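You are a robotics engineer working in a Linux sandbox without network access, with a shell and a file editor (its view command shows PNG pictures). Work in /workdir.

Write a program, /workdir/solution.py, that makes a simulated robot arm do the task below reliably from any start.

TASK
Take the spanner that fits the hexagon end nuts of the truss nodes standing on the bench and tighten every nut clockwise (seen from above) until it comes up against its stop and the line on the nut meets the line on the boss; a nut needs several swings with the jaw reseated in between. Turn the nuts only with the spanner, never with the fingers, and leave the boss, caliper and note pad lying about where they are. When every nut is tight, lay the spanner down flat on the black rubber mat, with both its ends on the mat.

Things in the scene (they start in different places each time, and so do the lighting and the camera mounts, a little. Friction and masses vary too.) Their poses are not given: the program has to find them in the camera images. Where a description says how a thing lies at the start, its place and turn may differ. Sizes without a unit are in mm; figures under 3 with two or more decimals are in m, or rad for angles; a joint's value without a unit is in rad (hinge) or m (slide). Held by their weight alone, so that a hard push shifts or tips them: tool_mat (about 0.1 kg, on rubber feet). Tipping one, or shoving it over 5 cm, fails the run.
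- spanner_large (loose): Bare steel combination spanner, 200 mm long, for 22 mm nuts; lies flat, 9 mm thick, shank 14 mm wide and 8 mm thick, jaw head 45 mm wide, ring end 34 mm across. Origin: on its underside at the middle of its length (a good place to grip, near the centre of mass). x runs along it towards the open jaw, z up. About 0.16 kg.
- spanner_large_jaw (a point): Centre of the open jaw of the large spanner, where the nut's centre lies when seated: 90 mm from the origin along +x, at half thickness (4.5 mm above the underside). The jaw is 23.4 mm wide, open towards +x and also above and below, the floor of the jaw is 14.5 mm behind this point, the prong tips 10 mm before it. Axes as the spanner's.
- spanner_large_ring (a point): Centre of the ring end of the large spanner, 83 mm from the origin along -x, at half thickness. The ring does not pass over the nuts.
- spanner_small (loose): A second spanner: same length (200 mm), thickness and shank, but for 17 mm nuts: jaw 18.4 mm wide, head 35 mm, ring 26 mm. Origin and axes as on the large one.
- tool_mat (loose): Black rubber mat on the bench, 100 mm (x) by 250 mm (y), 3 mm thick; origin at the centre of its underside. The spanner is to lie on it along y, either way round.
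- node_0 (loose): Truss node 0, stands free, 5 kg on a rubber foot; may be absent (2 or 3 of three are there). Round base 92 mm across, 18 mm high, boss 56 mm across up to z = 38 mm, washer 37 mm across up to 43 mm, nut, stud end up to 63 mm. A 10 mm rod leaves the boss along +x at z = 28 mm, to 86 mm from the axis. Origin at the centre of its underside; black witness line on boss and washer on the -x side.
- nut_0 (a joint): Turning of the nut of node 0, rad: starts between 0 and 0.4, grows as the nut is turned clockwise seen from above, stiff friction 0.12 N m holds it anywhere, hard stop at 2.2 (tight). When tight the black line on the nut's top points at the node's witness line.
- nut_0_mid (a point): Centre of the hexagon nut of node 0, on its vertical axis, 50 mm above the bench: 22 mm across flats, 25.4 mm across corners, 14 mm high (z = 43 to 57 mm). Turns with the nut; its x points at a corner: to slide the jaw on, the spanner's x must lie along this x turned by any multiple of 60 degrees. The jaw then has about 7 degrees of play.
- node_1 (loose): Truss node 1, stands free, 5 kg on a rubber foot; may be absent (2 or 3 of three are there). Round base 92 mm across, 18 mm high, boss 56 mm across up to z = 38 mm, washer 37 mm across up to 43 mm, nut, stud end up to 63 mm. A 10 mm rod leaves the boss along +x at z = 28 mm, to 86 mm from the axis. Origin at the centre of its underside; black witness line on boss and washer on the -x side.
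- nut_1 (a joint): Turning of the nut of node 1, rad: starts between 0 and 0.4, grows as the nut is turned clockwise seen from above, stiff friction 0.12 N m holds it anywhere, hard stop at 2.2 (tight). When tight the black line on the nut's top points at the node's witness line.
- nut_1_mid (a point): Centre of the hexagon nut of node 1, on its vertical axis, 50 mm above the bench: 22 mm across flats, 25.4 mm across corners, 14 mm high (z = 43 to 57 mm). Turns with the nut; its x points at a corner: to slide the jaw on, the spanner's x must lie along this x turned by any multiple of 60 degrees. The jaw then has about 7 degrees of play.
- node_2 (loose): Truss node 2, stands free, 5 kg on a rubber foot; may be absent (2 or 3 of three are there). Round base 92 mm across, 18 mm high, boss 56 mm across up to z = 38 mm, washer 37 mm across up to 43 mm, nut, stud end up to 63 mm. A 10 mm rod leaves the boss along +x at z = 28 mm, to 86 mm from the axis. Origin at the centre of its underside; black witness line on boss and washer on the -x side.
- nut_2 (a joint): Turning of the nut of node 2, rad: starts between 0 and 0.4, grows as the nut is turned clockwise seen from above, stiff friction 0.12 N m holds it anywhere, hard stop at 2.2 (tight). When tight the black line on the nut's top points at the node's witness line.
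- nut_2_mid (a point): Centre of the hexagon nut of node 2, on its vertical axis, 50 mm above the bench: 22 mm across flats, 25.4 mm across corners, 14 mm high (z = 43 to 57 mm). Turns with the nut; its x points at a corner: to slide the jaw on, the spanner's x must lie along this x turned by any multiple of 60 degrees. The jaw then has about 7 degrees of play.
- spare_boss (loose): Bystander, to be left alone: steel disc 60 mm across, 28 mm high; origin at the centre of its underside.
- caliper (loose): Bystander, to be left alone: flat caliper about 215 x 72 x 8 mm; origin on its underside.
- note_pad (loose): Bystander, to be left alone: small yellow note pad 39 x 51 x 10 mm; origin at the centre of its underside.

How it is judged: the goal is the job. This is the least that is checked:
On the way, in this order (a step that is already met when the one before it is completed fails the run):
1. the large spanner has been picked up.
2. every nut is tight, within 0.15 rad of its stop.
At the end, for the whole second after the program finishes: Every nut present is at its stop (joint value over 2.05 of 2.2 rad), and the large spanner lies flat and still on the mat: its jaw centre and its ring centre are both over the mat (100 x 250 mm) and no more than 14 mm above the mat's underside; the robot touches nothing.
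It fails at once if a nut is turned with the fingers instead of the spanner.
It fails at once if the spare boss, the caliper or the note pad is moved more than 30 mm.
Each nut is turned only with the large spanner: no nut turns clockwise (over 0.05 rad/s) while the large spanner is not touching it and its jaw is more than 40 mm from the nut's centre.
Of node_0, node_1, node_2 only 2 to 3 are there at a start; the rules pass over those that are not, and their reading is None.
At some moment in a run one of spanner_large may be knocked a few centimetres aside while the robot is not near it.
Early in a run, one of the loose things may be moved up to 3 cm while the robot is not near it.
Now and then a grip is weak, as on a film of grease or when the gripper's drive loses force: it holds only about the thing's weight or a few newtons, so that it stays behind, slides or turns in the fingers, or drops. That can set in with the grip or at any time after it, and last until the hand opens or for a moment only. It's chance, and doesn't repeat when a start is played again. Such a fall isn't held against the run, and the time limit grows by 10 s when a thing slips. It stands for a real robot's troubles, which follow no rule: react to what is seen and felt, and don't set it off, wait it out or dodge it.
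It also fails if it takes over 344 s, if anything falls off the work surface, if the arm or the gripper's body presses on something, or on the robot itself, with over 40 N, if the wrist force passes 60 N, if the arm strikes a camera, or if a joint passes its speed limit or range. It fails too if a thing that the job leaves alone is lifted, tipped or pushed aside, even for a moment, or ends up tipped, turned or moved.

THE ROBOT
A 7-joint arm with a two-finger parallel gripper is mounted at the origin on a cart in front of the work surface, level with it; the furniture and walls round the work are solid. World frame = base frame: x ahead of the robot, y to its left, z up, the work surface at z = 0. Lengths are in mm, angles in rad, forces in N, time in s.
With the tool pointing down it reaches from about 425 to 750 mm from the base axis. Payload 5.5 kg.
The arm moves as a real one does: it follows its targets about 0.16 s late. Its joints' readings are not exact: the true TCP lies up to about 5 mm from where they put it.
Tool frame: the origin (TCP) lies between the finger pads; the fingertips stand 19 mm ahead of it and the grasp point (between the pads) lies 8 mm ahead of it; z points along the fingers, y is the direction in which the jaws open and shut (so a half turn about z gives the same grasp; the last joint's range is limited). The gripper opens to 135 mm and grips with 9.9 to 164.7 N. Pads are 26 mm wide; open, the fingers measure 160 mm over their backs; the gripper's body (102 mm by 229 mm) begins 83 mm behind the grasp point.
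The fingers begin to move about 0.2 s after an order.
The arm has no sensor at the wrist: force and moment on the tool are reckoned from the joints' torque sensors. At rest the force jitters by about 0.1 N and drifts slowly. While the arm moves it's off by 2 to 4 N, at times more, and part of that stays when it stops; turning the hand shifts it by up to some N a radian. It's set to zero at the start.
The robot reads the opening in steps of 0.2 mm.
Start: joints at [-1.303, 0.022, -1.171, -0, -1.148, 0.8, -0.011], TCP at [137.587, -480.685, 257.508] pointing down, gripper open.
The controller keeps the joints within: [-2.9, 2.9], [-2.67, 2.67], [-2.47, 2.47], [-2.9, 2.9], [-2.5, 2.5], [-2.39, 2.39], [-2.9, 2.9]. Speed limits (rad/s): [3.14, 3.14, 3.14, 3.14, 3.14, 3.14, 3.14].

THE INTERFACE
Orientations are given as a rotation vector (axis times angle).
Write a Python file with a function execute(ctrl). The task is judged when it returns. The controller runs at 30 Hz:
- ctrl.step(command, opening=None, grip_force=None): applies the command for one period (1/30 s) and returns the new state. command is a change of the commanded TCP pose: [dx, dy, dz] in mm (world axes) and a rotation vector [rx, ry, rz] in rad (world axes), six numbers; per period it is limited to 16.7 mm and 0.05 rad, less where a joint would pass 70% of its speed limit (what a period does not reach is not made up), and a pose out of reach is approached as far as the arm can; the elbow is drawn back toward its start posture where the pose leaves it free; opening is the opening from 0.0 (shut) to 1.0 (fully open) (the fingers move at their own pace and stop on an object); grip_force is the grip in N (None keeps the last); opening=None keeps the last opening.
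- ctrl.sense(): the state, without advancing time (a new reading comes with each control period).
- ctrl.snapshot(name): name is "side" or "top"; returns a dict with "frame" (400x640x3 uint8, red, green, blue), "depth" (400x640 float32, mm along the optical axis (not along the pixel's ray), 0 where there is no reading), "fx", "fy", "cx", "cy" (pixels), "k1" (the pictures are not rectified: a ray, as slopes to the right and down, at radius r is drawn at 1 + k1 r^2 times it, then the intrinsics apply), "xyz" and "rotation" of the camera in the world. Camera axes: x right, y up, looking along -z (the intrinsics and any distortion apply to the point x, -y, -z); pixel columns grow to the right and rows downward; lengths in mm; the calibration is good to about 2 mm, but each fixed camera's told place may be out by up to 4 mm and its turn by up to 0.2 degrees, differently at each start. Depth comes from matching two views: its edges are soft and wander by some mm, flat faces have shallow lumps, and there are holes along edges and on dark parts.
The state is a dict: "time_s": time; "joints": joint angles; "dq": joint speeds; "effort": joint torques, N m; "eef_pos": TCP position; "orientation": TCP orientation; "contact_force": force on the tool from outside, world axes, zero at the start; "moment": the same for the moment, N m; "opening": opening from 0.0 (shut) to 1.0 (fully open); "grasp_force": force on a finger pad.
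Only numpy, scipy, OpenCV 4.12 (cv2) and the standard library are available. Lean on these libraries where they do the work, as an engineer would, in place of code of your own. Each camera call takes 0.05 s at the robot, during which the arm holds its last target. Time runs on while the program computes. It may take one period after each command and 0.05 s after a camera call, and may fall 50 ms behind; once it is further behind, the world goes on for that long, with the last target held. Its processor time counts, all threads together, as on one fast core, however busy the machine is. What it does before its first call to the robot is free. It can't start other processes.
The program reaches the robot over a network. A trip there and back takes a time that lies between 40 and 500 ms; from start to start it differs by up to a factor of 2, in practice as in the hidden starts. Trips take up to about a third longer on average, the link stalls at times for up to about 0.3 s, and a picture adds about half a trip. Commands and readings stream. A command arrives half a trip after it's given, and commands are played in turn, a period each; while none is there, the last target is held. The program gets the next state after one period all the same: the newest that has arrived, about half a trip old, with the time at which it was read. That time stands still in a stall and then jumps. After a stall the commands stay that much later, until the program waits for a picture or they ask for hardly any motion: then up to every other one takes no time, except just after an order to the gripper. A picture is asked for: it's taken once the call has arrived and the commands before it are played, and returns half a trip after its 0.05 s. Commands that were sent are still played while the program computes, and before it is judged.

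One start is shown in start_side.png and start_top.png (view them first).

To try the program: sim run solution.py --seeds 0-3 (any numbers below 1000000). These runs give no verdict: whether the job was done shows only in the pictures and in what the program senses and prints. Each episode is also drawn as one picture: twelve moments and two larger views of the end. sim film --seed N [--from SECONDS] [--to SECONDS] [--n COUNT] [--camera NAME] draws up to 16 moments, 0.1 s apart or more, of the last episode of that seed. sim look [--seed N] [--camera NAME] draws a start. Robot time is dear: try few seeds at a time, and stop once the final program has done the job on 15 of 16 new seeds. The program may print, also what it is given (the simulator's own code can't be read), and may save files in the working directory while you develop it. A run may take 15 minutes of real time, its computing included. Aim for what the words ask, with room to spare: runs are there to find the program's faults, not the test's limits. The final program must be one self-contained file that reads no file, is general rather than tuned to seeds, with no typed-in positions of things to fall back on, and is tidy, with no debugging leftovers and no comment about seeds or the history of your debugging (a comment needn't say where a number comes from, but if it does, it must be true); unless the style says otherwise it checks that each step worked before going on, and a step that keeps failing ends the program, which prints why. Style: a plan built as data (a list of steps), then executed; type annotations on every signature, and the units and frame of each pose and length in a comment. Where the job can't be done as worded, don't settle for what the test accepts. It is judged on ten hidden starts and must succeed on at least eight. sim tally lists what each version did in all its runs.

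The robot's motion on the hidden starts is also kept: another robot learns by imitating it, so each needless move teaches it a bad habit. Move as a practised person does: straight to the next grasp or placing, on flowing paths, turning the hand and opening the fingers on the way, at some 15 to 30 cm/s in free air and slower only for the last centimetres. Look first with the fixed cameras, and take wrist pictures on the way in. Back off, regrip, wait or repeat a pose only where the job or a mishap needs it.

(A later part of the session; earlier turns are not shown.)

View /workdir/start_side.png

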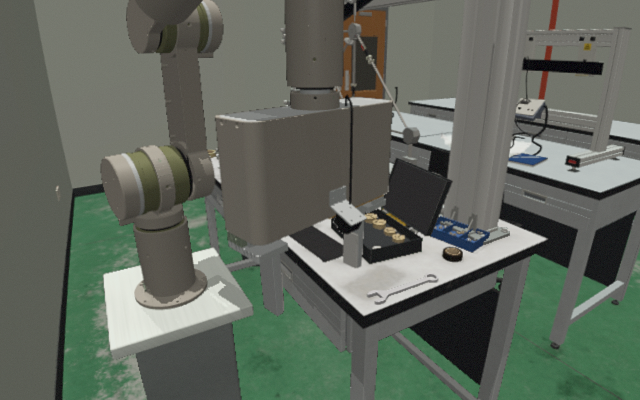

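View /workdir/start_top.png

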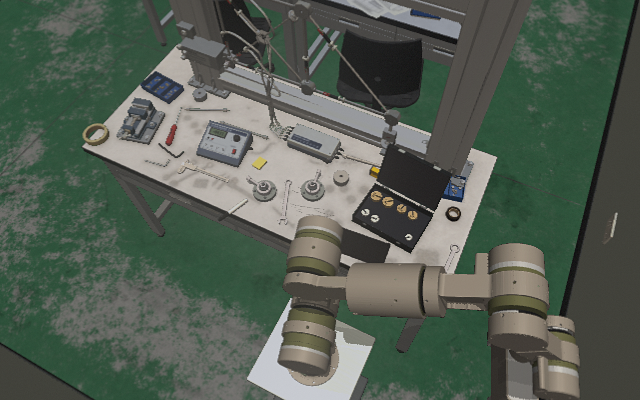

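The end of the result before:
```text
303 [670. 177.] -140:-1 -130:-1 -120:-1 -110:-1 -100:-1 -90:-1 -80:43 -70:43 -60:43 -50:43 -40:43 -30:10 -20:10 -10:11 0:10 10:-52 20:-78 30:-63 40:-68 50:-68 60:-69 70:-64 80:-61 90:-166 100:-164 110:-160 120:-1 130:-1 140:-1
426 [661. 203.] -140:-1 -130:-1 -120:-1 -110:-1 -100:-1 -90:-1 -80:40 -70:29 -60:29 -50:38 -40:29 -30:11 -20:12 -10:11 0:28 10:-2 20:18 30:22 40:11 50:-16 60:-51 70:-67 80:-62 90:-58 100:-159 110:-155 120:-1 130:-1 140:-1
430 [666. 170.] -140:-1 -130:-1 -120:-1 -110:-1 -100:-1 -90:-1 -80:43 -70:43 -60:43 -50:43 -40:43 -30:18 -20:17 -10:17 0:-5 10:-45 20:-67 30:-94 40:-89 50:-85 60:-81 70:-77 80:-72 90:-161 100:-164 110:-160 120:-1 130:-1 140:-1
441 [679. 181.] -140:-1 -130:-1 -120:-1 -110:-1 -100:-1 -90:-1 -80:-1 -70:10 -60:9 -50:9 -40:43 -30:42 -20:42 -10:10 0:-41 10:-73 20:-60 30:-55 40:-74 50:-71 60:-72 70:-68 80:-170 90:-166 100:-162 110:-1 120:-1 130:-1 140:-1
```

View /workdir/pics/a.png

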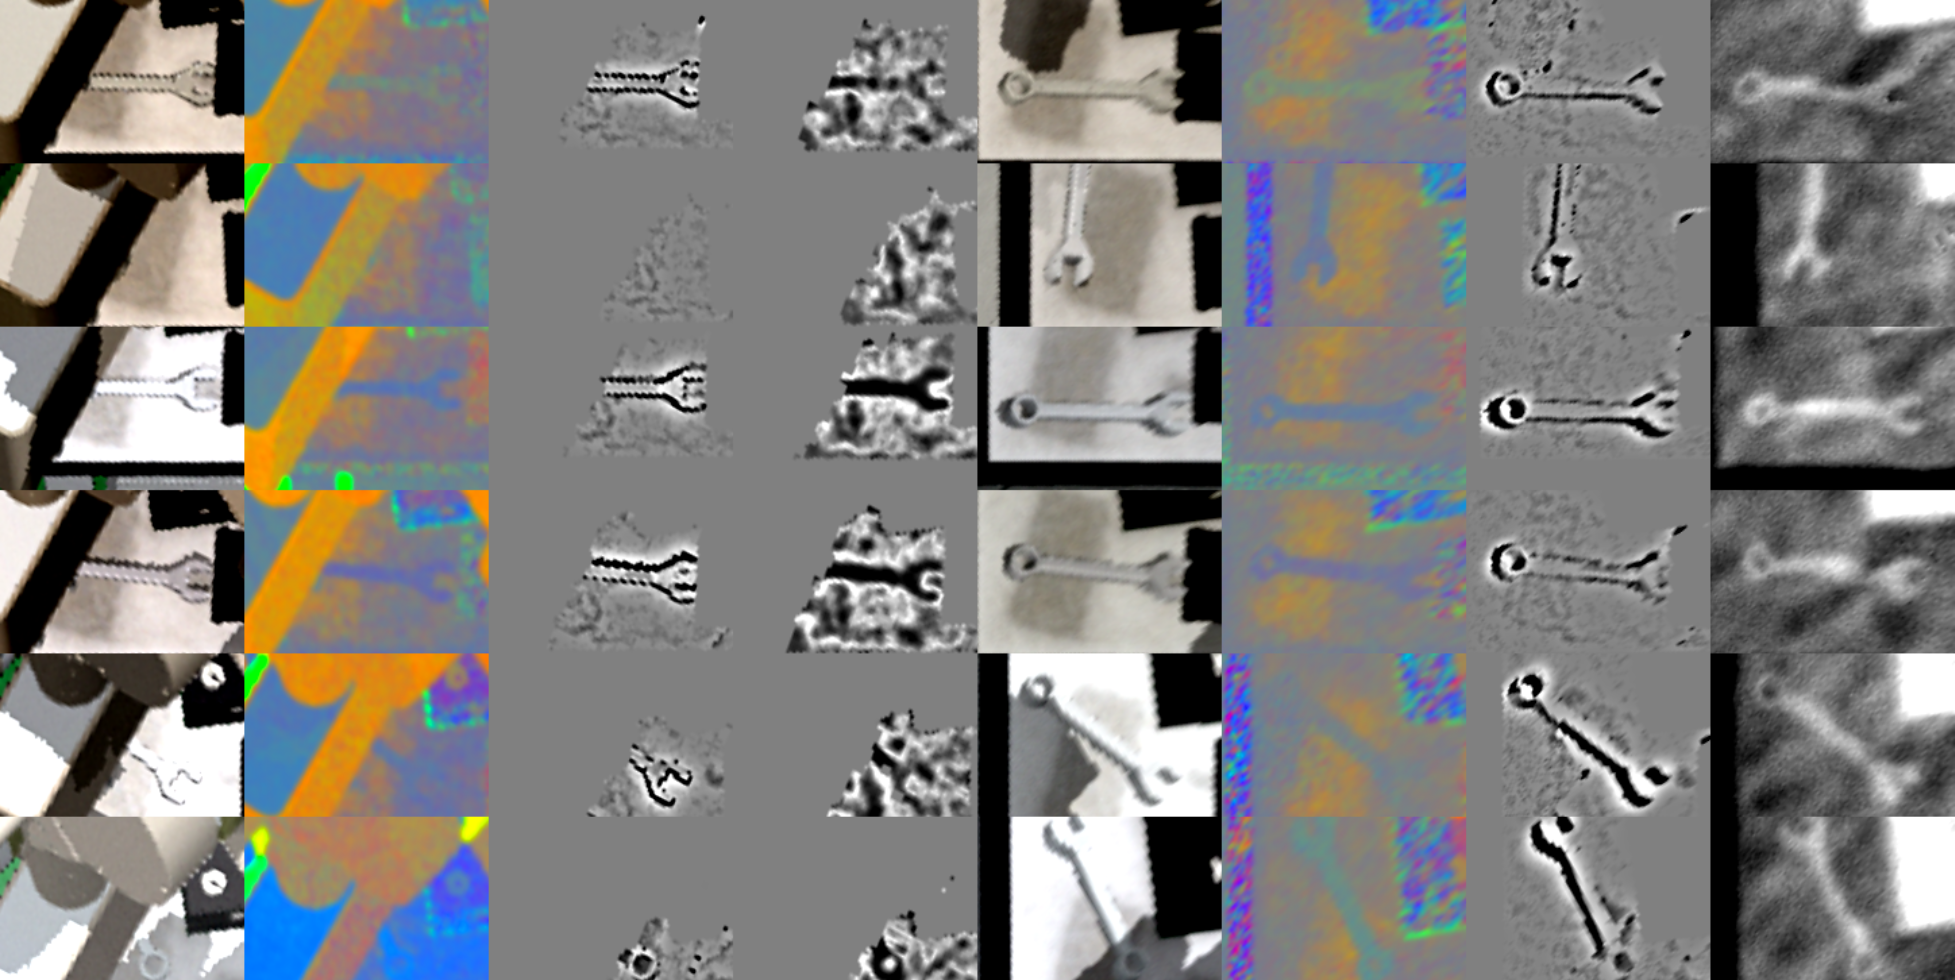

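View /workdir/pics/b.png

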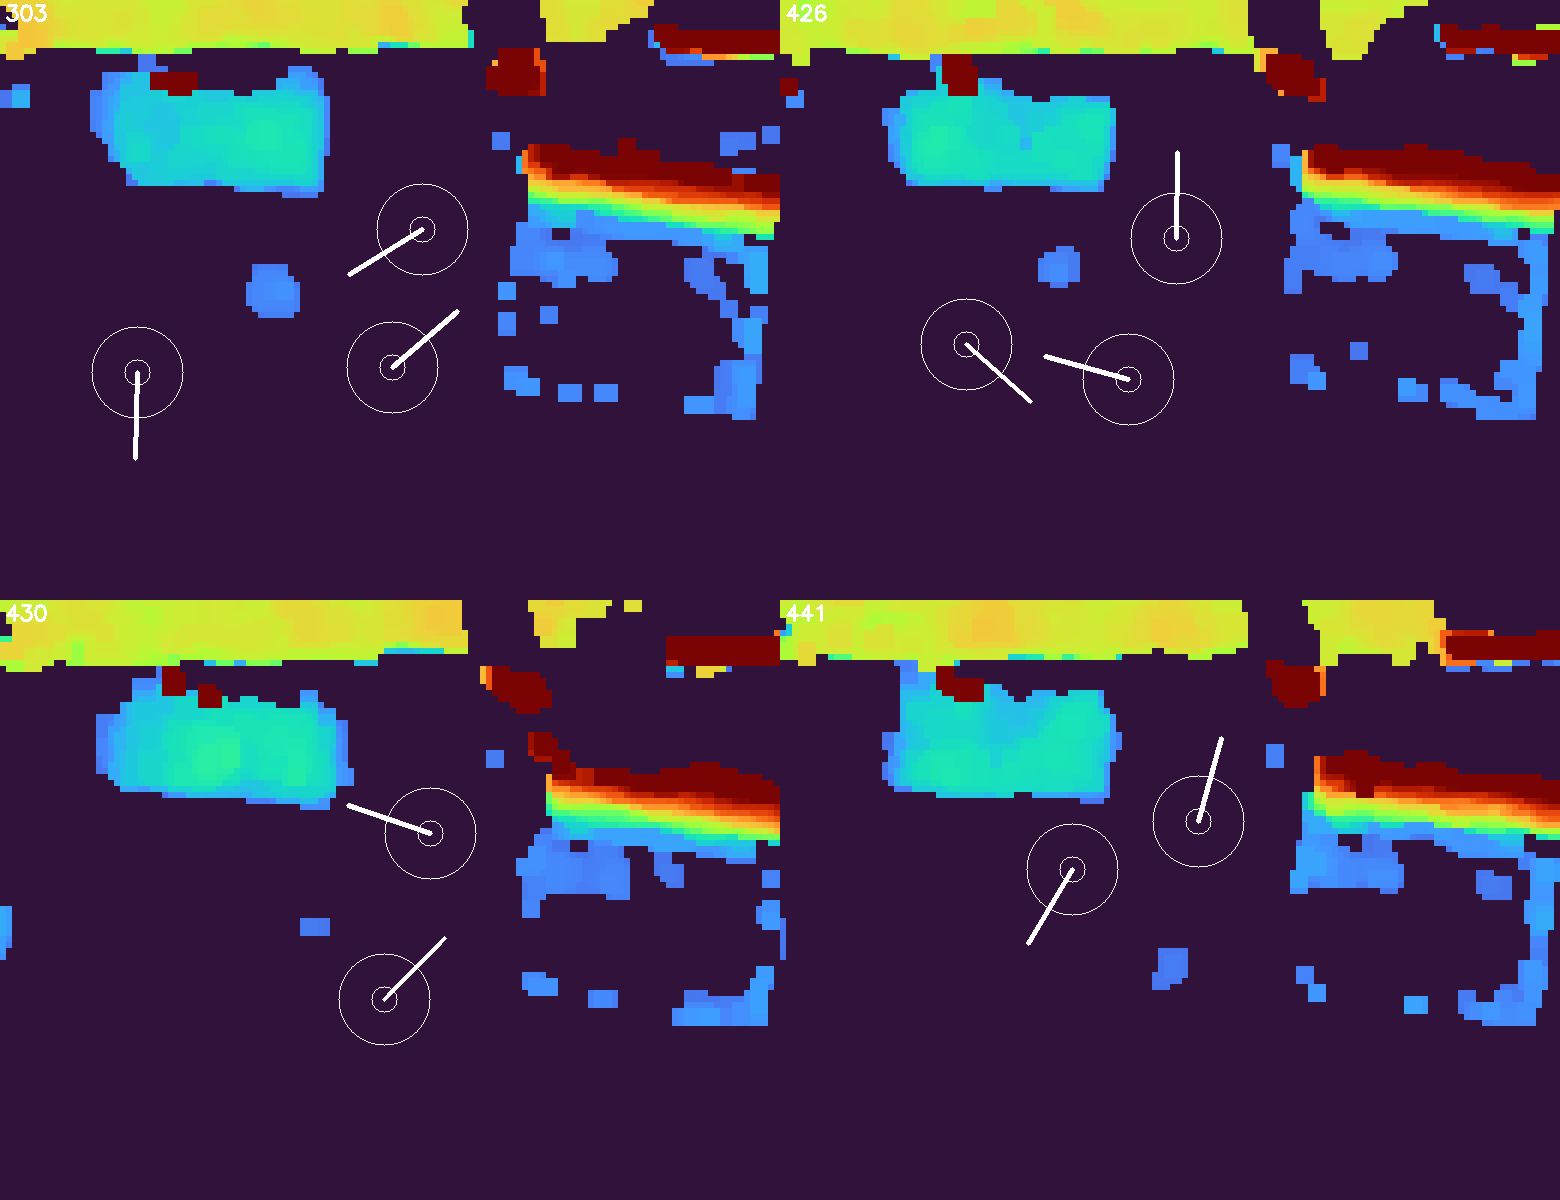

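```bash
cd /workdir && cat > /tmp/e13.py <<'P'
from ed import sub
sub('b_vision.py',
'''"""Two pictures of flat steel things on the bench: their thin edges, and their tint, which shadows leave alone."""''',
'''"""Three pictures of flat steel things on the bench: thin edges, tint (which shadows spare) and relief."""''',
'''        return np.array([self.detail(30, thin=True), high_pass(-0.3 * np.tanh(odd / 11), usable, TINTS[1])])
''','''        relief = cv2.GaussianBlur(np.clip(self.height, -15, 18), (0, 0), 0.7)
        return np.array([self.detail(30, thin=True), high_pass(-0.3 * np.tanh(odd / 11), usable, SOFT[1]),
                         high_pass(-0.04 * relief, usable, SOFT[1])])
''',
'EDGES, TINTS = ','SHARP, SOFT = ','= EDGES[1]','= SHARP[1]','in (EDGES, TINTS):','in (SHARP, SOFT):',
': for edges, then tints.',': sharp, then soft.',
"`detail` is a picture of the view's edges, with or without one of its tints stacked on it.","`detail` is a sharp picture from the view, or a stack of one sharp and some soft ones.",
'''    for layer, faces in zip(detail.reshape(-1, *view.grey.shape), templates(view, shape, pose, z, half)):
''','''    layers = detail.reshape(-1, *view.grey.shape)
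    for group, faces in zip(filter(len, (layers[:1], layers[1:])), templates(view, shape, pose, z, half)):
''',
('        picture = view.rectify(layer','    score = np.linalg.norm(shares'),
'''        for layer in group:
            picture = view.rectify(layer, pose, z, (half[0] + margin[0], half[1] + margin[1]))
            explained = sum(cv2.matchTemplate(picture, b, cv2.TM_CCORR) ** 2 for b in basis)
            present = cv2.matchTemplate(picture ** 2, near, cv2.TM_CCORR) + 0.02 ** 2 * near.sum()
            sides_dark = cv2.matchTemplate(picture, faces[0] * near, cv2.TM_CCORR) < 0
            shares.append(explained / present * sides_dark)
''')
sub('c_plan.py',
('# With room to spare','class Terrain'),
'''# Outlines with room to spare on all sides, each with its height (mm) over the spanner's underside.
HELD_SPANNER = (np.vstack([patch(-112, 112, 30), patch(-22, 22, 34)]), 0)
HAND_BODY = (patch(-55, 78, 132), 72)
HAND_BRACKET = (patch(0, 120, 45), 55)


''',
'((HELD_SPANNER, 0), (HAND_BODY, 55))','(HELD_SPANNER, HAND_BODY, HAND_BRACKET)','< 725','< 735')
s=open('t23.py').read()
s=s.replace("find_spanners(P)","find_spanners(P,8)").replace("t=d.copy(); t[0]=0","t=d.copy(); t[0]=0; t[2]=0; u=d.copy(); u[:2]=0").replace("t %2d/%2d'","t %2d/%2d r %2d/%2d'").replace("(d[0],t)","(d[0],t,u)").replace("        o.append('   (","        if S.score>.55 or S.per_view[1].xy[1]<0: o.append('   (")
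open('t23.py','w').write(s)
P
PYTHONPATH=. python3 /tmp/e13.py; OMP_NUM_THREADS=1 python3 t29.py 303 426 430 441;  OMP_NUM_THREADS=1 python3 t23.py 430 441 417 316 310 203 307 424 14 325
```

```text
303 [670. 177.] -140:-1 -130:-1 -120:-1 -110:-1 -100:-1 -90:-1 -80:43 -70:43 -60:43 -50:43 -40:43 -30:10 -20:10 -10:11 0:10 10:24 20:25 30:-25 40:-41 50:-51 60:-51 70:-47 80:-43 90:-40 100:-147 110:-143 120:-1 130:-1 140:-1
426 [661. 203.] -140:-1 -130:-1 -120:-1 -110:-1 -100:-1 -90:-1 -80:40 -70:29 -60:29 -50:38 -40:29 -30:11 -20:12 -10:11 0:28 10:43 20:43 30:43 40:28 50:22 60:-34 70:-50 80:-44 90:-42 100:-142 110:-137 120:-134 130:-1 140:-1
430 [666. 170.] -140:-1 -130:-1 -120:-1 -110:-1 -100:-1 -90:26 -80:43 -70:43 -60:43 -50:43 -40:43 -30:18 -20:17 -10:17 0:28 10:28 20:24 30:-18 40:-40 50:-68 60:-64 70:-60 80:-56 90:-144 100:-146 110:-142 120:-139 130:-1 140:-1
441 [679. 181.] -140:-1 -130:-1 -120:-1 -110:-1 -100:-1 -90:-1 -80:8 -70:10 -60:9 -50:9 -40:43 -30:43 -20:43 -10:43 0:43 10:36 20:-3 30:-36 40:-41 50:-54 60:-55 70:-50 80:-148 90:-149 100:-145 110:-141 120:-1 130:-1 140:-1
430
   (449,628 h91) 0.93 0.60  e  5/10 t 38/48 r 11/21 | e  9/13 t 65/66 r 56/60
   (402,276 h248) 0.84 0.72  e  8/11 t 32/37 r 30/36 | e 11/15 t 48/48 r 55/62
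   (412,-203 h91) 0.68 1.62  e 12/ 9 t 23/22 r 22/24 | e 37/19 t  7/15 r 52/42
   (733,498 h248) 0.57 0.82  e  8/ 9 t  4/ 9 r 16/23 | e 18/22 t 30/44 r 42/50
   (720,375 h269) 0.62 0.77  e 30/42 t  0/ 4 r  4/ 9 | e 37/44 t 26/35 r 38/45
   (764,173 h94) 0.63 0.68  e  4/15 t 49/54 r 25/27 | e 15/15 t 22/26 r 16/21
   (401,273 h251) 0.69 0.47  e  2/ 6 t 29/35 r 19/28 | e  6/10 t 41/43 r 42/52
   (363,525 h158) 0.59 0.73  e 13/17 t 38/40 r 28/34 | e  0/ 0 t 35/38 r  9/13
441
   (489,-273 h186) 0.86 1.20  e  0/ 0 t  0/ 1 r  5/ 7 | e 26/21 t 38/39 r 76/69
   (491,385 h105) 1.06 0.65  e 29/61 t 51/66 r 23/28 | e 55/67 t 60/73 r 36/42
   (422,621 h105) 0.92 0.69  e 14/28 t 42/64 r 32/36 | e 37/46 t 69/68 r  4/15
   (522,620 h192) 0.67 0.36  e  0/ 2 t  5/14 r  9/13 | e  5/15 t 38/44 r 53/57
   (415,480 h329) 0.76 0.87  e  6/ 8 t 34/41 r 20/26 | e 25/27 t 43/48 r 47/49
   (630,619 h179) 0.64 0.46  e  0/ 3 t  9/15 r  8/15 | e 14/26 t 40/40 r 48/47
   (422,617 h102) 0.86 0.74  e 22/32 t 44/63 r 14/38 | e 37/46 t 63/67 r 13/19
   (632,633 h335) 0.74 0.47  e  0/ 3 t  7/ 7 r  4/ 7 | e  8/14 t 56/59 r 57/64
417
   (462,253 h129) 1.06 0.69  e 28/51 t 40/52 r 23/27 | e 54/68 t 41/58 r 63/70
   (462,253 h128) 1.05 0.70  e 28/51 t 38/52 r 22/27 | e 56/67 t 41/58 r 63/71
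   (457,638 h90) 0.82 0.58  e  3/ 9 t 35/49 r  8/13 | e 12/16 t 64/62 r 35/42
   (406,-190 h92) 0.68 0.48  e 17/11 t 44/36 r 12/12 | e  0/23 t 26/26 r 52/57
   (734,484 h82) 0.63 0.63  e  5/12 t  7/15 r 23/30 | e 16/22 t 32/35 r 49/51
   (760,562 h70) 0.58 0.49  e  2/ 5 t 14/14 r  5/11 | e 10/21 t 39/41 r 37/46
   (326,534 h527) 0.58 0.71  e 16/28 t 31/36 r 10/16 | e 23/27 t 28/34 r 31/37
316
   (415,634 h94) 1.01 0.51  e  5/13 t 47/64 r 32/38 | e  4/ 5 t 71/77 r 45/47
   (746,588 h60) 0.64 0.62  e  0/ 4 t 17/22 r 11/14 | e 15/22 t 36/33 r 48/48
   (433,-190 h96) 0.78 1.25  e  7/ 6 t 42/39 r 20/24 | e 14/ 9 t 36/36 r 53/46
   (425,484 h330) 0.70 0.76  e  3/ 6 t 29/35 r 23/28 | e 25/31 t 48/47 r 30/32
   (426,491 h339) 0.62 0.66  e  9/13 t 26/32 r 22/29 | e 22/34 t 40/42 r 31/36
   (735,410 h268) 0.58 0.58  e 27/36 t  2/ 4 r 13/12 | e  8/26 t 17/28 r 47/49
   (419,301 h264) 0.60 0.44  e  8/25 t 18/38 r 29/28 | e 15/28 t  7/13 r 46/58
310
   (729,422 h89) 0.78 0.52  e  0/12 t 24/33 r 20/28 | e 30/45 t 40/50 r 55/59
   (417,288 h96) 0.94 1.26  e 23/12 t 31/33 r 44/41 | e  4/ 8 t 45/44 r 60/64
   (431,511 h340) 0.73 0.25  e  2/ 7 t 26/35 r 18/22 | e  4/19 t 47/46 r 48/52
   (429,-197 h89) 0.65 0.52  e 13/23 t 14/16 r 22/27 | e 18/36 t  4/12 r 55/71
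   (458,590 h87) 0.78 0.44  e  9/25 t 35/47 r 24/34 | e 15/28 t 61/75 r 20/35
   (432,516 h344) 0.68 0.13  e  2/ 8 t 17/32 r 17/27 | e  0/12 t 43/44 r 49/53
   (417,286 h458) 0.88 0.53  e  8/ 9 t 25/31 r 45/42 | e  1/ 8 t 37/39 r 61/65
   (368,519 h154) 0.74 0.87  e  9/11 t 38/40 r 33/34 | e 21/23 t 41/47 r 28/34
203
   (429,312 h85) 1.35 1.76  e 37/20 t 75/60 r 16/19 | e 55/32 t 73/66 r 62/71
   (424,-157 h80) 0.97 0.47  e 13/26 t 56/67 r 25/35 | e 14/31 t 45/63 r 60/75
   (477,573 h277) 0.97 0.39  e 10/21 t 50/60 r  8/23 | e 10/33 t 63/72 r 51/55
   (429,311 h86) 1.26 1.37  e 30/20 t 72/60 r 15/19 | e 43/32 t 70/63 r 64/72
   (477,595 h93) 0.96 0.59  e  3/14 t 41/59 r 25/28 | e 25/33 t 68/78 r 45/55
   (754,553 h63) 0.73 0.38  e  5/ 4 t 21/24 r 19/29 | e  2/15 t 40/43 r 56/58
   (448,487 h339) 0.59 0.57  e  9/14 t 15/28 r  8/20 | e 14/27 t 18/27 r 51/55
307
   (451,354 h341) 1.17 1.34  e 41/20 t 68/56 r 34/34 | e 26/29 t 74/76 r 19/26
   (415,-187 h84) 0.85 0.42  e  8/13 t 46/46 r 23/24 | e 11/32 t 44/56 r 50/64
   (729,401 h269) 0.85 0.66  e 27/50 t 21/26 r 29/36 | e 34/42 t 41/47 r 52/62
   (412,496 h341) 0.71 0.89  e  3/ 4 t 32/33 r 19/17 | e 28/31 t 42/44 r 35/40
   (414,-188 h82) 0.82 0.54  e  7/13 t 45/46 r 24/25 | e 17/31 t 44/57 r 44/62
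424
   (478,-219 h128) 0.90 1.67  e 17/ 4 t 17/12 r 15/15 | e 63/43 t  3/ 8 r 58/61
   (430,275 h90) 0.81 0.63  e 28/42 t  3/ 4 r 21/31 | e 39/63 t  7/ 8 r 63/64
   (439,620 h270) 0.80 0.81  e 16/24 t 30/48 r  1/ 6 | e 24/29 t 51/67 r 48/55
   (404,553 h336) 0.61 0.58  e  1/ 2 t 22/31 r 14/24 | e  0/ 0 t 43/41 r 35/37
   (407,512 h336) 0.78 0.82  e 16/20 t 39/40 r 33/32 | e 23/28 t 36/39 r 37/38
   (407,512 h336) 0.78 0.82  e 16/20 t 39/40 r 33/32 | e 24/28 t 36/39 r 37/38
14
   (392,330 h93) 1.24 1.84  e 52/21 t 57/44 r 25/25 | e 57/37 t 54/54 r 62/69
   (460,635 h106) 0.94 0.59  e  6/19 t 40/56 r 22/31 | e 23/30 t 62/70 r 54/56
   (490,-227 h156) 0.67 0.52  e  1/ 1 t  8/ 9 r  5/ 9 | e 21/39 t 25/44 r 59/67
   (457,646 h278) 0.79 0.32  e  5/ 9 t 37/44 r 29/34 | e  9/38 t 54/68 r 35/42
   (319,523 h521) 0.55 0.74  e 14/18 t 34/38 r  9/15 | e 23/32 t 28/32 r 27/36
   (469,569 h282) 0.56 0.59  e 10/15 t 29/50 r  8/18 | e 20/37 t 48/64 r  0/32
   (357,509 h514) 0.58 0.85  e  9/13 t 38/40 r 16/20 | e 30/33 t 24/32 r  0/19
   (774,179 h459) 0.56 0.65  e  5/19 t 41/43 r 13/14 | e 19/21 t 25/28 r 16/21
325
   (463,208 h355) 1.42 1.12  e 27/20 t 62/53 r 10/19 | e 81/74 t 82/82 r 49/56
   (437,632 h109) 0.98 0.74  e 14/23 t 32/51 r 23/23 | e 40/49 t 70/77 r 44/57
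   (500,-214 h0) 0.76 0.53  e  8/28 t  6/ 9 r  1/ 7 | e 46/74 t 39/54 r 52/69
   (463,208 h358) 1.21 0.98  e 21/19 t 46/45 r  8/17 | e 68/71 t 78/82 r 40/49
   (457,564 h283) 0.68 0.63  e  4/12 t 25/33 r  2/ 8 | e 23/33 t 53/62 r 29/30
   (473,511 h98) 0.60 0.56  e  1/ 9 t 23/26 r  3/ 3 | e 15/21 t 52/56 r  8/21
   (499,-213 h362) 0.73 0.51  e  8/27 t  6/ 9 r  3/ 8 | e 44/76 t 33/53 r 52/69
```

```bash
cd /workdir && sed -i 's/sighting.score > 0.65 and/sighting.score > 0.75 and/; s/sighting.score > 0.5 and/sighting.score > 0.6 and/' parts/b_vision.py; OMP_NUM_THREADS=1 python3 t18.py 'looks/s???.pkl' > /tmp/o.txt;  OMP_NUM_THREADS=1 python3 t18.py 'd3/s*' >> /tmp/o.txt; cat /tmp/o.txt | sed 's/nodes//;s/  */ /g'
```

```text
100 ok 2.6s 3 sw [2, 3, 2] mat -6 (451,286 1.49 1.68) [-4. -4.] dh -0.00
101 ok 2.5s 2 sw [2, 2] mat -8 (519,316 1.55 1.90) [-3. -4.] dh -0.00
103 ok 2.6s 2 sw [2, 2] mat -1 (409,-180 1.14 1.81) [-3. -0.] dh 0.00
200 ok 2.6s 3 sw [2, 2, 2] mat -4 (420,297 1.50 1.47) [3. 7.] dh -0.00
201 ok 2.6s 2 sw [2, 2] mat -5 (417,-180 1.08 1.76) [5. 2.] dh 0.01
202 ok 2.4s 3 sw [2, 2, 2] mat -1 (431,293 1.09 1.75) [ 1. 10.] dh -0.00
203 ok 2.6s 2 sw [2, 2] mat -4 (429,312 1.35 1.76) [ 5. -7.] dh -0.00
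300 ok 2.6s 3 sw [2, 2, 2] mat -6 (426,-199 1.20 1.69) [4. 3.] dh -0.01
301 ok 2.6s 3 sw [2, 2, 2] mat -13 (417,-188 1.28 1.53) [4. 9.] dh -0.00
302 ok 2.6s 2 sw [2, 2] mat -10 (536,247 1.38 1.62) [-9. -6.] dh -0.01
303 ok 2.6s 3 sw [2, 2, 3] mat -1 (425,284 1.23 1.52) [-8. 8.] dh 0.01
304 ok 2.3s 3 sw [2, 2, 2] mat -13 (428,-188 1.19 1.64) [ 3. -7.] dh -0.00
305 ok 2.4s 2 sw [2, 2] mat -11 (423,-90 1.10 1.72) [ -2. -11.] dh -0.01
306 ok 2.4s 3 sw [2, 2, 2] mat -5 (426,-203 0.92 1.79) [-4. -7.] dh 0.01
307 ok 2.4s 3 sw [2, 2, 2] mat -6 (451,354 1.17 1.34) [-6. -9.] dh -0.04
308 ok 2.6s 3 sw [2, 2, 2] mat -7 (499,-235 1.11 1.46) [ 20. -12.] dh 0.02
309 ok 2.5s 3 sw [2, 2, 2] mat -7 (434,-199 1.11 1.60) [-10. 2.] dh -0.00
310 ok 2.6s 3 sw [2, 2, 2] mat -5 (417,288 0.94 1.26) [-1. -2.] dh 0.01
311 ok 2.6s 3 sw [2, 2, 2] mat -14 (406,335 1.04 1.51) [-10. -8.] dh -0.01
312 ok 2.6s 3 sw [2, 2, 2] mat -8 (428,267 1.35 1.66) [ 5. -10.] dh 0.00
313 ok 2.5s 3 sw [2, 2, 3] mat -3 (520,-263 1.05 1.43) [ 4. -19.] dh -0.05
314 ok 2.5s 2 sw [2, 2] mat -4 (483,371 1.45 1.28) [4. 2.] dh 0.01
315 ok 2.6s 2 sw [2, 2] mat -1 (434,-161 1.01 1.73) [7. 7.] dh -0.01
316 ok 3.0s 3 sw [2, 2, 2] mat -6 (433,-190 0.78 1.25) [3. 1.] dh -0.01
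317 ok 2.5s 2 sw [2, 2] mat -6 (421,-189 0.99 1.73) [-4. -4.] dh -0.00
318 ok 2.6s 3 sw [2, 3, 2] mat -6 (530,-270 1.32 1.67) [ 22. -19.] dh 0.04
319 ok 2.5s 3 sw [2, 2, 2] mat -2 (493,401 1.53 1.25) [ 6. -1.] dh -0.00
320 ok 2.6s 3 sw [2, 2, 2] mat -5 (416,286 1.37 1.51) [ 2. -3.] dh 0.01
321 ok 2.6s 3 sw [2, 2, 2] mat -12 (411,-200 1.07 1.44) [ -4. -14.] dh -0.00
322 ok 2.6s 2 sw [2, 2] mat -4 (497,-226 1.02 1.65) [24. -5.] dh 0.05
323 ok 2.3s 2 sw [2, 2] mat -8 (521,276 1.53 1.84) [-3. 0.] dh 0.01
324 ok 2.5s 3 sw [2, 2, 2] mat -9 (412,-146 1.37 1.64) [-6. -2.] dh 0.01
325 ok 4.9s 2 sw [2, 2] mat -2 (463,208 1.42 1.12) [-0. 3.] dh 0.01
326 ok 2.5s 2 sw [2, 2] mat -4 (434,322 1.41 1.49) [-1. -5.] dh 0.00
327 ok 2.4s 3 sw [2, 2, 2] mat -12 (526,362 1.00 1.42) [-4. -6.] dh 0.02
328 ok 2.7s 2 sw [2, 2] mat -1 (456,350 0.99 1.52) [8. 3.] dh -0.00
329 ok 2.4s 2 sw [2, 2] mat -4 (452,317 1.17 1.32) [8. 0.] dh 0.00
330 ok 2.5s 3 sw [2, 2, 2] mat -3 (462,316 1.21 1.90) [ 1. -1.] dh -0.01
331 ok 2.4s 3 sw [2, 2, 2] mat -5 (406,337 1.30 1.81) [-4. 0.] dh 0.01
332 ok 2.7s 3 sw [2, 2, 2] mat -9 (394,333 1.36 1.59) [ -6. -12.] dh 0.00
333 ok 2.6s 2 sw [2, 2] mat -6 (473,312 1.53 1.43) [-2. -8.] dh -0.00
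334 ok 2.5s 2 sw [2, 2] mat -10 (419,-147 1.40 1.31) [-2. -1.] dh -0.01
335 ok 2.4s 3 sw [2, 2, 2] mat -3 (472,-218 0.79 1.27) [1. 2.] dh 0.03
336 ok 2.5s 3 sw [2, 2, 2] mat -6 (475,-242 1.00 1.76) [10. 18.] dh -0.01
337 ok 2.4s 3 sw [2, 2, 2] mat -11 (424,-195 1.25 1.58) [-7. -8.] dh -0.01
338 ok 2.4s 3 sw [2, 2, 2] mat -7 (432,-195 1.10 1.90) [-1. 6.] dh 0.00
339 ok 2.5s 2 sw [2, 2] mat -4 (454,-240 1.06 1.27) [-8. -8.] dh 0.05
400 ok 2.5s 2 sw [2, 2] mat -1 (440,-170 1.03 1.23) [-0. 1.] dh 0.00
401 ok 2.7s 3 sw [2, 2, 2] mat -8 (430,306 1.24 1.42) [ 3. -5.] dh 0.00
402 ok 2.7s 2 sw [2, 2] mat -2 (469,303 1.52 1.58) [ 3. -3.] dh 0.00
403 ok 2.6s 2 sw [2, 2] mat -6 (503,375 1.21 1.29) [ 1. 10.] dh 0.02
404 ok 2.7s 2 sw [2, 2] mat -9 (421,-104 1.28 1.62) [ 5. -11.] dh -0.01
405 ok 2.6s 3 sw [2, 2, 2] mat -6 (467,-252 1.02 1.46) [-3. 2.] dh 0.01
406 ok 2.5s 2 sw [2, 2] mat -3 (430,-143 1.05 1.36) [ 7. 14.] dh 0.02
407 ok 2.6s 3 sw [2, 2, 2] mat -4 (407,318 1.45 1.38) [-8. 0.] dh -0.00
408 ok 2.5s 2 sw [2, 2] mat -2 (453,-174 1.29 1.41) [ 3. 12.] dh 0.00
409 ok 2.4s 3 sw [2, 2, 2] mat -4 (514,-206 1.00 1.64) [ 6. -2.] dh -0.02
410 ok 2.6s 3 sw [2, 2, 2] mat -3 (494,283 1.59 1.40) [2. 1.] dh 0.00
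411 ok 2.5s 2 sw [2, 2] mat -2 (417,-187 1.11 1.73) [-3. -6.] dh 0.01
412 ok 2.5s 2 sw [2, 2] mat -9 (413,286 1.42 1.42) [ -2. -13.] dh 0.00
413 ok 2.7s 2 sw [2, 2] mat -7 (414,-210 1.29 1.67) [-15. -8.] dh 0.00
414 ok 5.1s 2 sw [2, 2] mat -6 (446,266 0.74 1.83) [-7. 0.] dh 0.01
415 ok 2.9s 2 sw [2, 2] mat -4 (478,-235 1.12 1.62) [-3. 3.] dh 0.03
416 ok 2.5s 3 sw [2, 2, 2] mat -4 (412,338 1.45 1.54) [-1. 12.] dh 0.00
417 ok 9.2s 2 sw [2, 2] mat -3 (397,-198 0.77 1.49) [-5. -1.] dh -0.04
418 ok 2.5s 2 sw [2, 2] mat -7 (475,235 1.44 1.26) [-3. -5.] dh -0.01
419 ok 2.6s 2 sw [2, 2] mat -6 (435,335 1.38 1.72) [-8. -3.] dh 0.00
420 ok 2.5s 3 sw [2, 2, 2] mat -2 (420,277 1.04 1.56) [3. 3.] dh 0.01
421 ok 2.6s 3 sw [2, 2, 2] mat -4 (412,352 1.49 1.79) [6. 2.] dh 0.00
422 ok 2.5s 3 sw [2, 2, 2] mat -6 (487,-259 1.08 1.86) [22. -6.] dh 0.04
423 ok 2.5s 2 sw [2, 2] mat -7 (420,271 1.40 1.49) [ 2. -10.] dh -0.00
424 ok 2.6s 3 sw [2, 2, 2] mat -2 (478,-219 0.90 1.67) [1. 1.] dh -0.00
425 ok 2.5s 3 sw [2, 2, 2] mat -5 (429,281 1.13 1.39) [ -0. -18.] dh -0.00
426 ok 2.5s 3 sw [2, 2, 2] mat -7 (405,360 1.56 1.71) [1. 8.] dh 0.00
427 ok 2.4s 2 sw [2, 2] mat -3 (521,-223 0.96 1.34) [-7. -6.] dh -0.06
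428 ok 2.2s 3 sw [2, 2, 3] mat -9 (423,-190 1.35 1.86) [ 6. -1.] dh -0.00
429 ok 2.3s 2 sw [2, 2] mat -8 (419,-145 1.41 1.58) [-5. -0.] dh 0.00
430 ok 4.7s 2 sw [2, 2] mat -9 (412,-203 0.68 1.62) [ -7. -16.] dh -0.02
431 ok 2.5s 2 sw [2, 2] mat -5 (425,-196 1.29 1.88) [ 1. -4.] dh 0.00
432 ok 2.6s 3 sw [2, 2, 2] mat -1 (472,397 1.21 1.44) [9. 2.] dh 0.00
433 ok 2.5s 3 sw [2, 2, 2] mat -3 (475,-211 1.03 1.46) [-2. -9.] dh -0.01
434 ok 2.3s 3 sw [2, 2, 2] mat -4 (418,-187 1.12 1.62) [0. 1.] dh 0.01
435 ok 2.4s 3 sw [2, 2, 2] mat -7 (401,317 1.14 1.99) [ -6. -15.] dh -0.00
436 ok 2.4s 2 sw [2, 2] mat -1 (428,-191 1.06 1.69) [-3. 1.] dh -0.01
437 ok 2.4s 3 sw [2, 2, 2] mat -8 (424,298 1.52 1.49) [-2. -1.] dh -0.01
438 ok 2.4s 3 sw [2, 2, 2] mat -4 (485,-257 1.14 1.47) [ 16. -24.] dh 0.05
439 ok 2.3s 2 sw [2, 2] mat -6 (428,-112 1.03 1.23) [-0. -4.] dh -0.00
440 ok 2.2s 2 sw [2, 2] mat -7 (417,-186 1.14 1.66) [-3. 3.] dh -0.00
441 ok 2.4s 2 sw [3, 2] mat -3 (489,-273 0.86 1.20) [ 23. -10.] dh -0.00
442 ok 2.4s 3 sw [2, 2, 2] mat -6 (386,328 1.53 1.94) [-3. -2.] dh 0.00
443 ok 2.2s 3 sw [2, 2, 2] mat -4 (420,290 1.31 1.55) [-0. 3.] dh 0.01
444 ok 2.7s 2 sw [2, 2] mat -8 (522,401 1.07 1.37) [-0. -9.] dh -0.00
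445 ok 2.5s 3 sw [2, 2, 2] mat -4 (504,384 0.86 1.45) [6. 9.] dh 0.01
446 ok 2.4s 3 sw [2, 2, 2] mat -6 (421,268 1.11 1.52) [-7. -7.] dh -0.00
447 ok 2.2s 2 sw [2, 2] mat -8 (423,-132 1.09 1.32) [-3. -1.] dh 0.02
00 ok 2.5s 2 sw [2, 2] mat -9 (485,293 1.13 1.64) [-9. -5.] dh 0.00
01 ok 2.4s 3 sw [2, 2, 2] mat -13 (421,-196 1.23 1.60) [ 4. -10.] dh -0.01
02 ok 2.5s 2 sw [2, 2] mat -2 (406,362 1.13 1.61) [-4. 5.] dh -0.00
03 ok 2.5s 3 sw [2, 2, 2] mat -7 (458,-232 0.87 1.37) [-18. -22.] dh 0.05
04 ok 2.4s 2 sw [2, 2] mat -5 (428,291 1.60 1.36) [ 2. -2.] dh -0.00
05 ok 2.4s 2 sw [2, 2] mat -8 (444,355 1.51 1.34) [1. 8.] dh 0.01
06 ok 2.4s 2 sw [2, 2] mat -6 (433,332 1.64 1.58) [3. 2.] dh -0.00
07 ok 2.4s 3 sw [2, 2, 2] mat -6 (379,366 1.38 1.67) [-7. -3.] dh 0.00
08 ok 2.4s 2 sw [2, 2] mat -5 (450,271 1.47 1.39) [-0. -9.] dh 0.01
09 ok 2.4s 2 sw [2, 2] mat -7 (412,-119 1.23 1.57) [-11. -0.] dh 0.01
10 ok 2.5s 3 sw [2, 2, 2] mat -6 (452,275 1.58 1.34) [-2. 3.] dh -0.00
11 ok 2.4s 2 sw [2, 2] mat -1 (420,-190 1.07 1.62) [11. 3.] dh -0.00
12 ok 2.3s 2 sw [2, 2] mat -7 (422,-191 1.23 1.80) [-6. -1.] dh 0.01
13 ok 2.4s 2 sw [2, 2] mat -6 (433,-190 1.30 1.82) [-5. -1.] dh -0.01
14 ok 2.3s 2 sw [2, 2] mat -4 (392,330 1.24 1.84) [ -2. -13.] dh -0.00
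15 ok 2.5s 2 sw [2, 2] mat -6 (421,-172 1.19 1.67) [-2. -6.] dh 0.00
```

```bash
cd /workdir && cat > t30.py <<'P'
from t18 import *
def f(fn):
    log,pics,_=pickle.load(open(fn,'rb')); C=[p for p in pics if p[2]=='close_in'][:2]
    if len(C)<2: return ''
    P=[View(p[3]) for p in pics[:2]]; j=Job(type('A',(),{})()); j.go_to_lookout=lambda:P; j.survey(); V=[View(p[3]) for p in C]; t0=time.process_time(); D=[v.steel() for v in V]
    F=[fit(v,d,LARGE,j.spanner,(55,55),.05,4) for v,d in zip(V,D)]; t=time.process_time()-t0
    J=[[fit(v,d,LARGE,replace(j.spanner,xy=j.spanner.xy+turned(o,j.spanner.heading)),(55,30),.05,4).score for v,d in zip(V,D)] for o in ((0,55),(0,-55),(110,0),(-110,0))]
    return '%s %.1fs first %.2f %.2f near '%(fn,t,*[p.score for p in j.first_seen])+' '.join('%.2f %s %.2f'%(p.score,(p.xy-j.as_seen(j.spanner,k).xy).round(),p.heading-j.spanner.heading) for k,p in enumerate(F))+' junk '+str(np.round(J,2).T.tolist())
print('\n'.join(filter(None,Pool(4).map(f,sorted(glob.glob('logs/s*.pkl'))))))
P
OMP_NUM_THREADS=1 python3 t30.py
```

```text
logs/s10.pkl 0.4s first 1.00 1.09 near 0.05 [ 13. -67.] 0.13 0.95 [ 0. -0.] 0.01 junk [[0.05, 0.05, 0.06, 0.1], [0.14, 0.26, 0.36, 0.45]]
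logs/s100.pkl 0.4s first 1.03 1.08 near 0.05 [-18.  24.] -0.17 1.12 [0. 0.] -0.00 junk [[0.05, 0.06, 0.05, 0.17], [0.27, 0.22, 0.43, 0.25]]
logs/s101.pkl 0.4s first 1.04 1.15 near 0.12 [-5. 60.] -0.01 1.06 [-0.  1.] 0.00 junk [[0.09, 0.14, 0.06, 0.16], [0.24, 0.35, 0.32, 0.22]]
logs/s103.pkl 0.4s first 0.44 1.05 near 0.24 [0. 5.] -0.01 0.70 [-0. -2.] 0.00 junk [[0.08, 0.05, 0.14, 0.08], [0.15, 0.09, 0.22, 0.22]]
logs/s200.pkl 0.4s first 0.87 1.23 near 0.11 [ 10. -28.] -0.02 1.10 [  9. -27.] 0.01 junk [[0.07, 0.11, 0.11, 0.07], [0.22, 0.5, 0.31, 0.6]]
logs/s201.pkl 0.4s first 0.48 0.97 near 0.21 [ 2. 31.] 0.00 0.41 [0. 1.] 0.05 junk [[0.08, 0.06, 0.15, 0.1], [0.14, 0.13, 0.27, 0.21]]
logs/s202.pkl 0.4s first 0.59 0.91 near 0.06 [-48.  27.] -0.02 0.66 [ 1. -1.] 0.01 junk [[0.06, 0.05, 0.16, 0.04], [0.17, 0.29, 0.28, 0.16]]
logs/s203.pkl 0.4s first 0.84 1.06 near 0.07 [-37.  62.] -0.20 0.75 [49. 54.] 0.08 junk [[0.06, 0.04, 0.19, 0.03], [0.18, 0.75, 0.3, 0.14]]
logs/s3.pkl 0.4s first 0.08 0.82 near 0.12 [  7. -17.] -0.12 0.53 [ 0. -0.] 0.00 junk [[0.11, 0.05, 0.09, 0.07], [0.15, 0.12, 0.15, 0.22]]
logs/s4.pkl 0.4s first 0.89 1.27 near 0.06 [16. 65.] -0.20 1.30 [-9. 16.] 0.00 junk [[0.03, 0.07, 0.05, 0.08], [0.19, 0.35, 0.54, 0.44]]
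logs/s5.pkl 0.4s first 0.83 1.22 near 0.10 [19. 77.] -0.02 1.22 [-1. -0.] 0.00 junk [[0.06, 0.13, 0.09, 0.07], [0.18, 0.36, 0.35, 0.39]]
logs/s6.pkl 0.4s first 1.07 1.13 near 0.06 [14. 45.] 0.04 1.22 [0. 0.] -0.00 junk [[0.06, 0.09, 0.11, 0.08], [0.25, 0.28, 0.4, 0.36]]
logs/s8.pkl 0.5s first 0.95 1.21 near 0.05 [ -6. -74.] 0.20 0.95 [-0.  1.] -0.01 junk [[0.05, 0.05, 0.1, 0.04], [0.2, 0.24, 0.32, 0.39]]
logs/s9.pkl 0.5s first 0.55 1.13 near 0.15 [ 8. 52.] 0.00 0.88 [0. 0.] 0.00 junk [[0.08, 0.07, 0.15, 0.08], [0.17, 0.14, 0.23, 0.2]]
```

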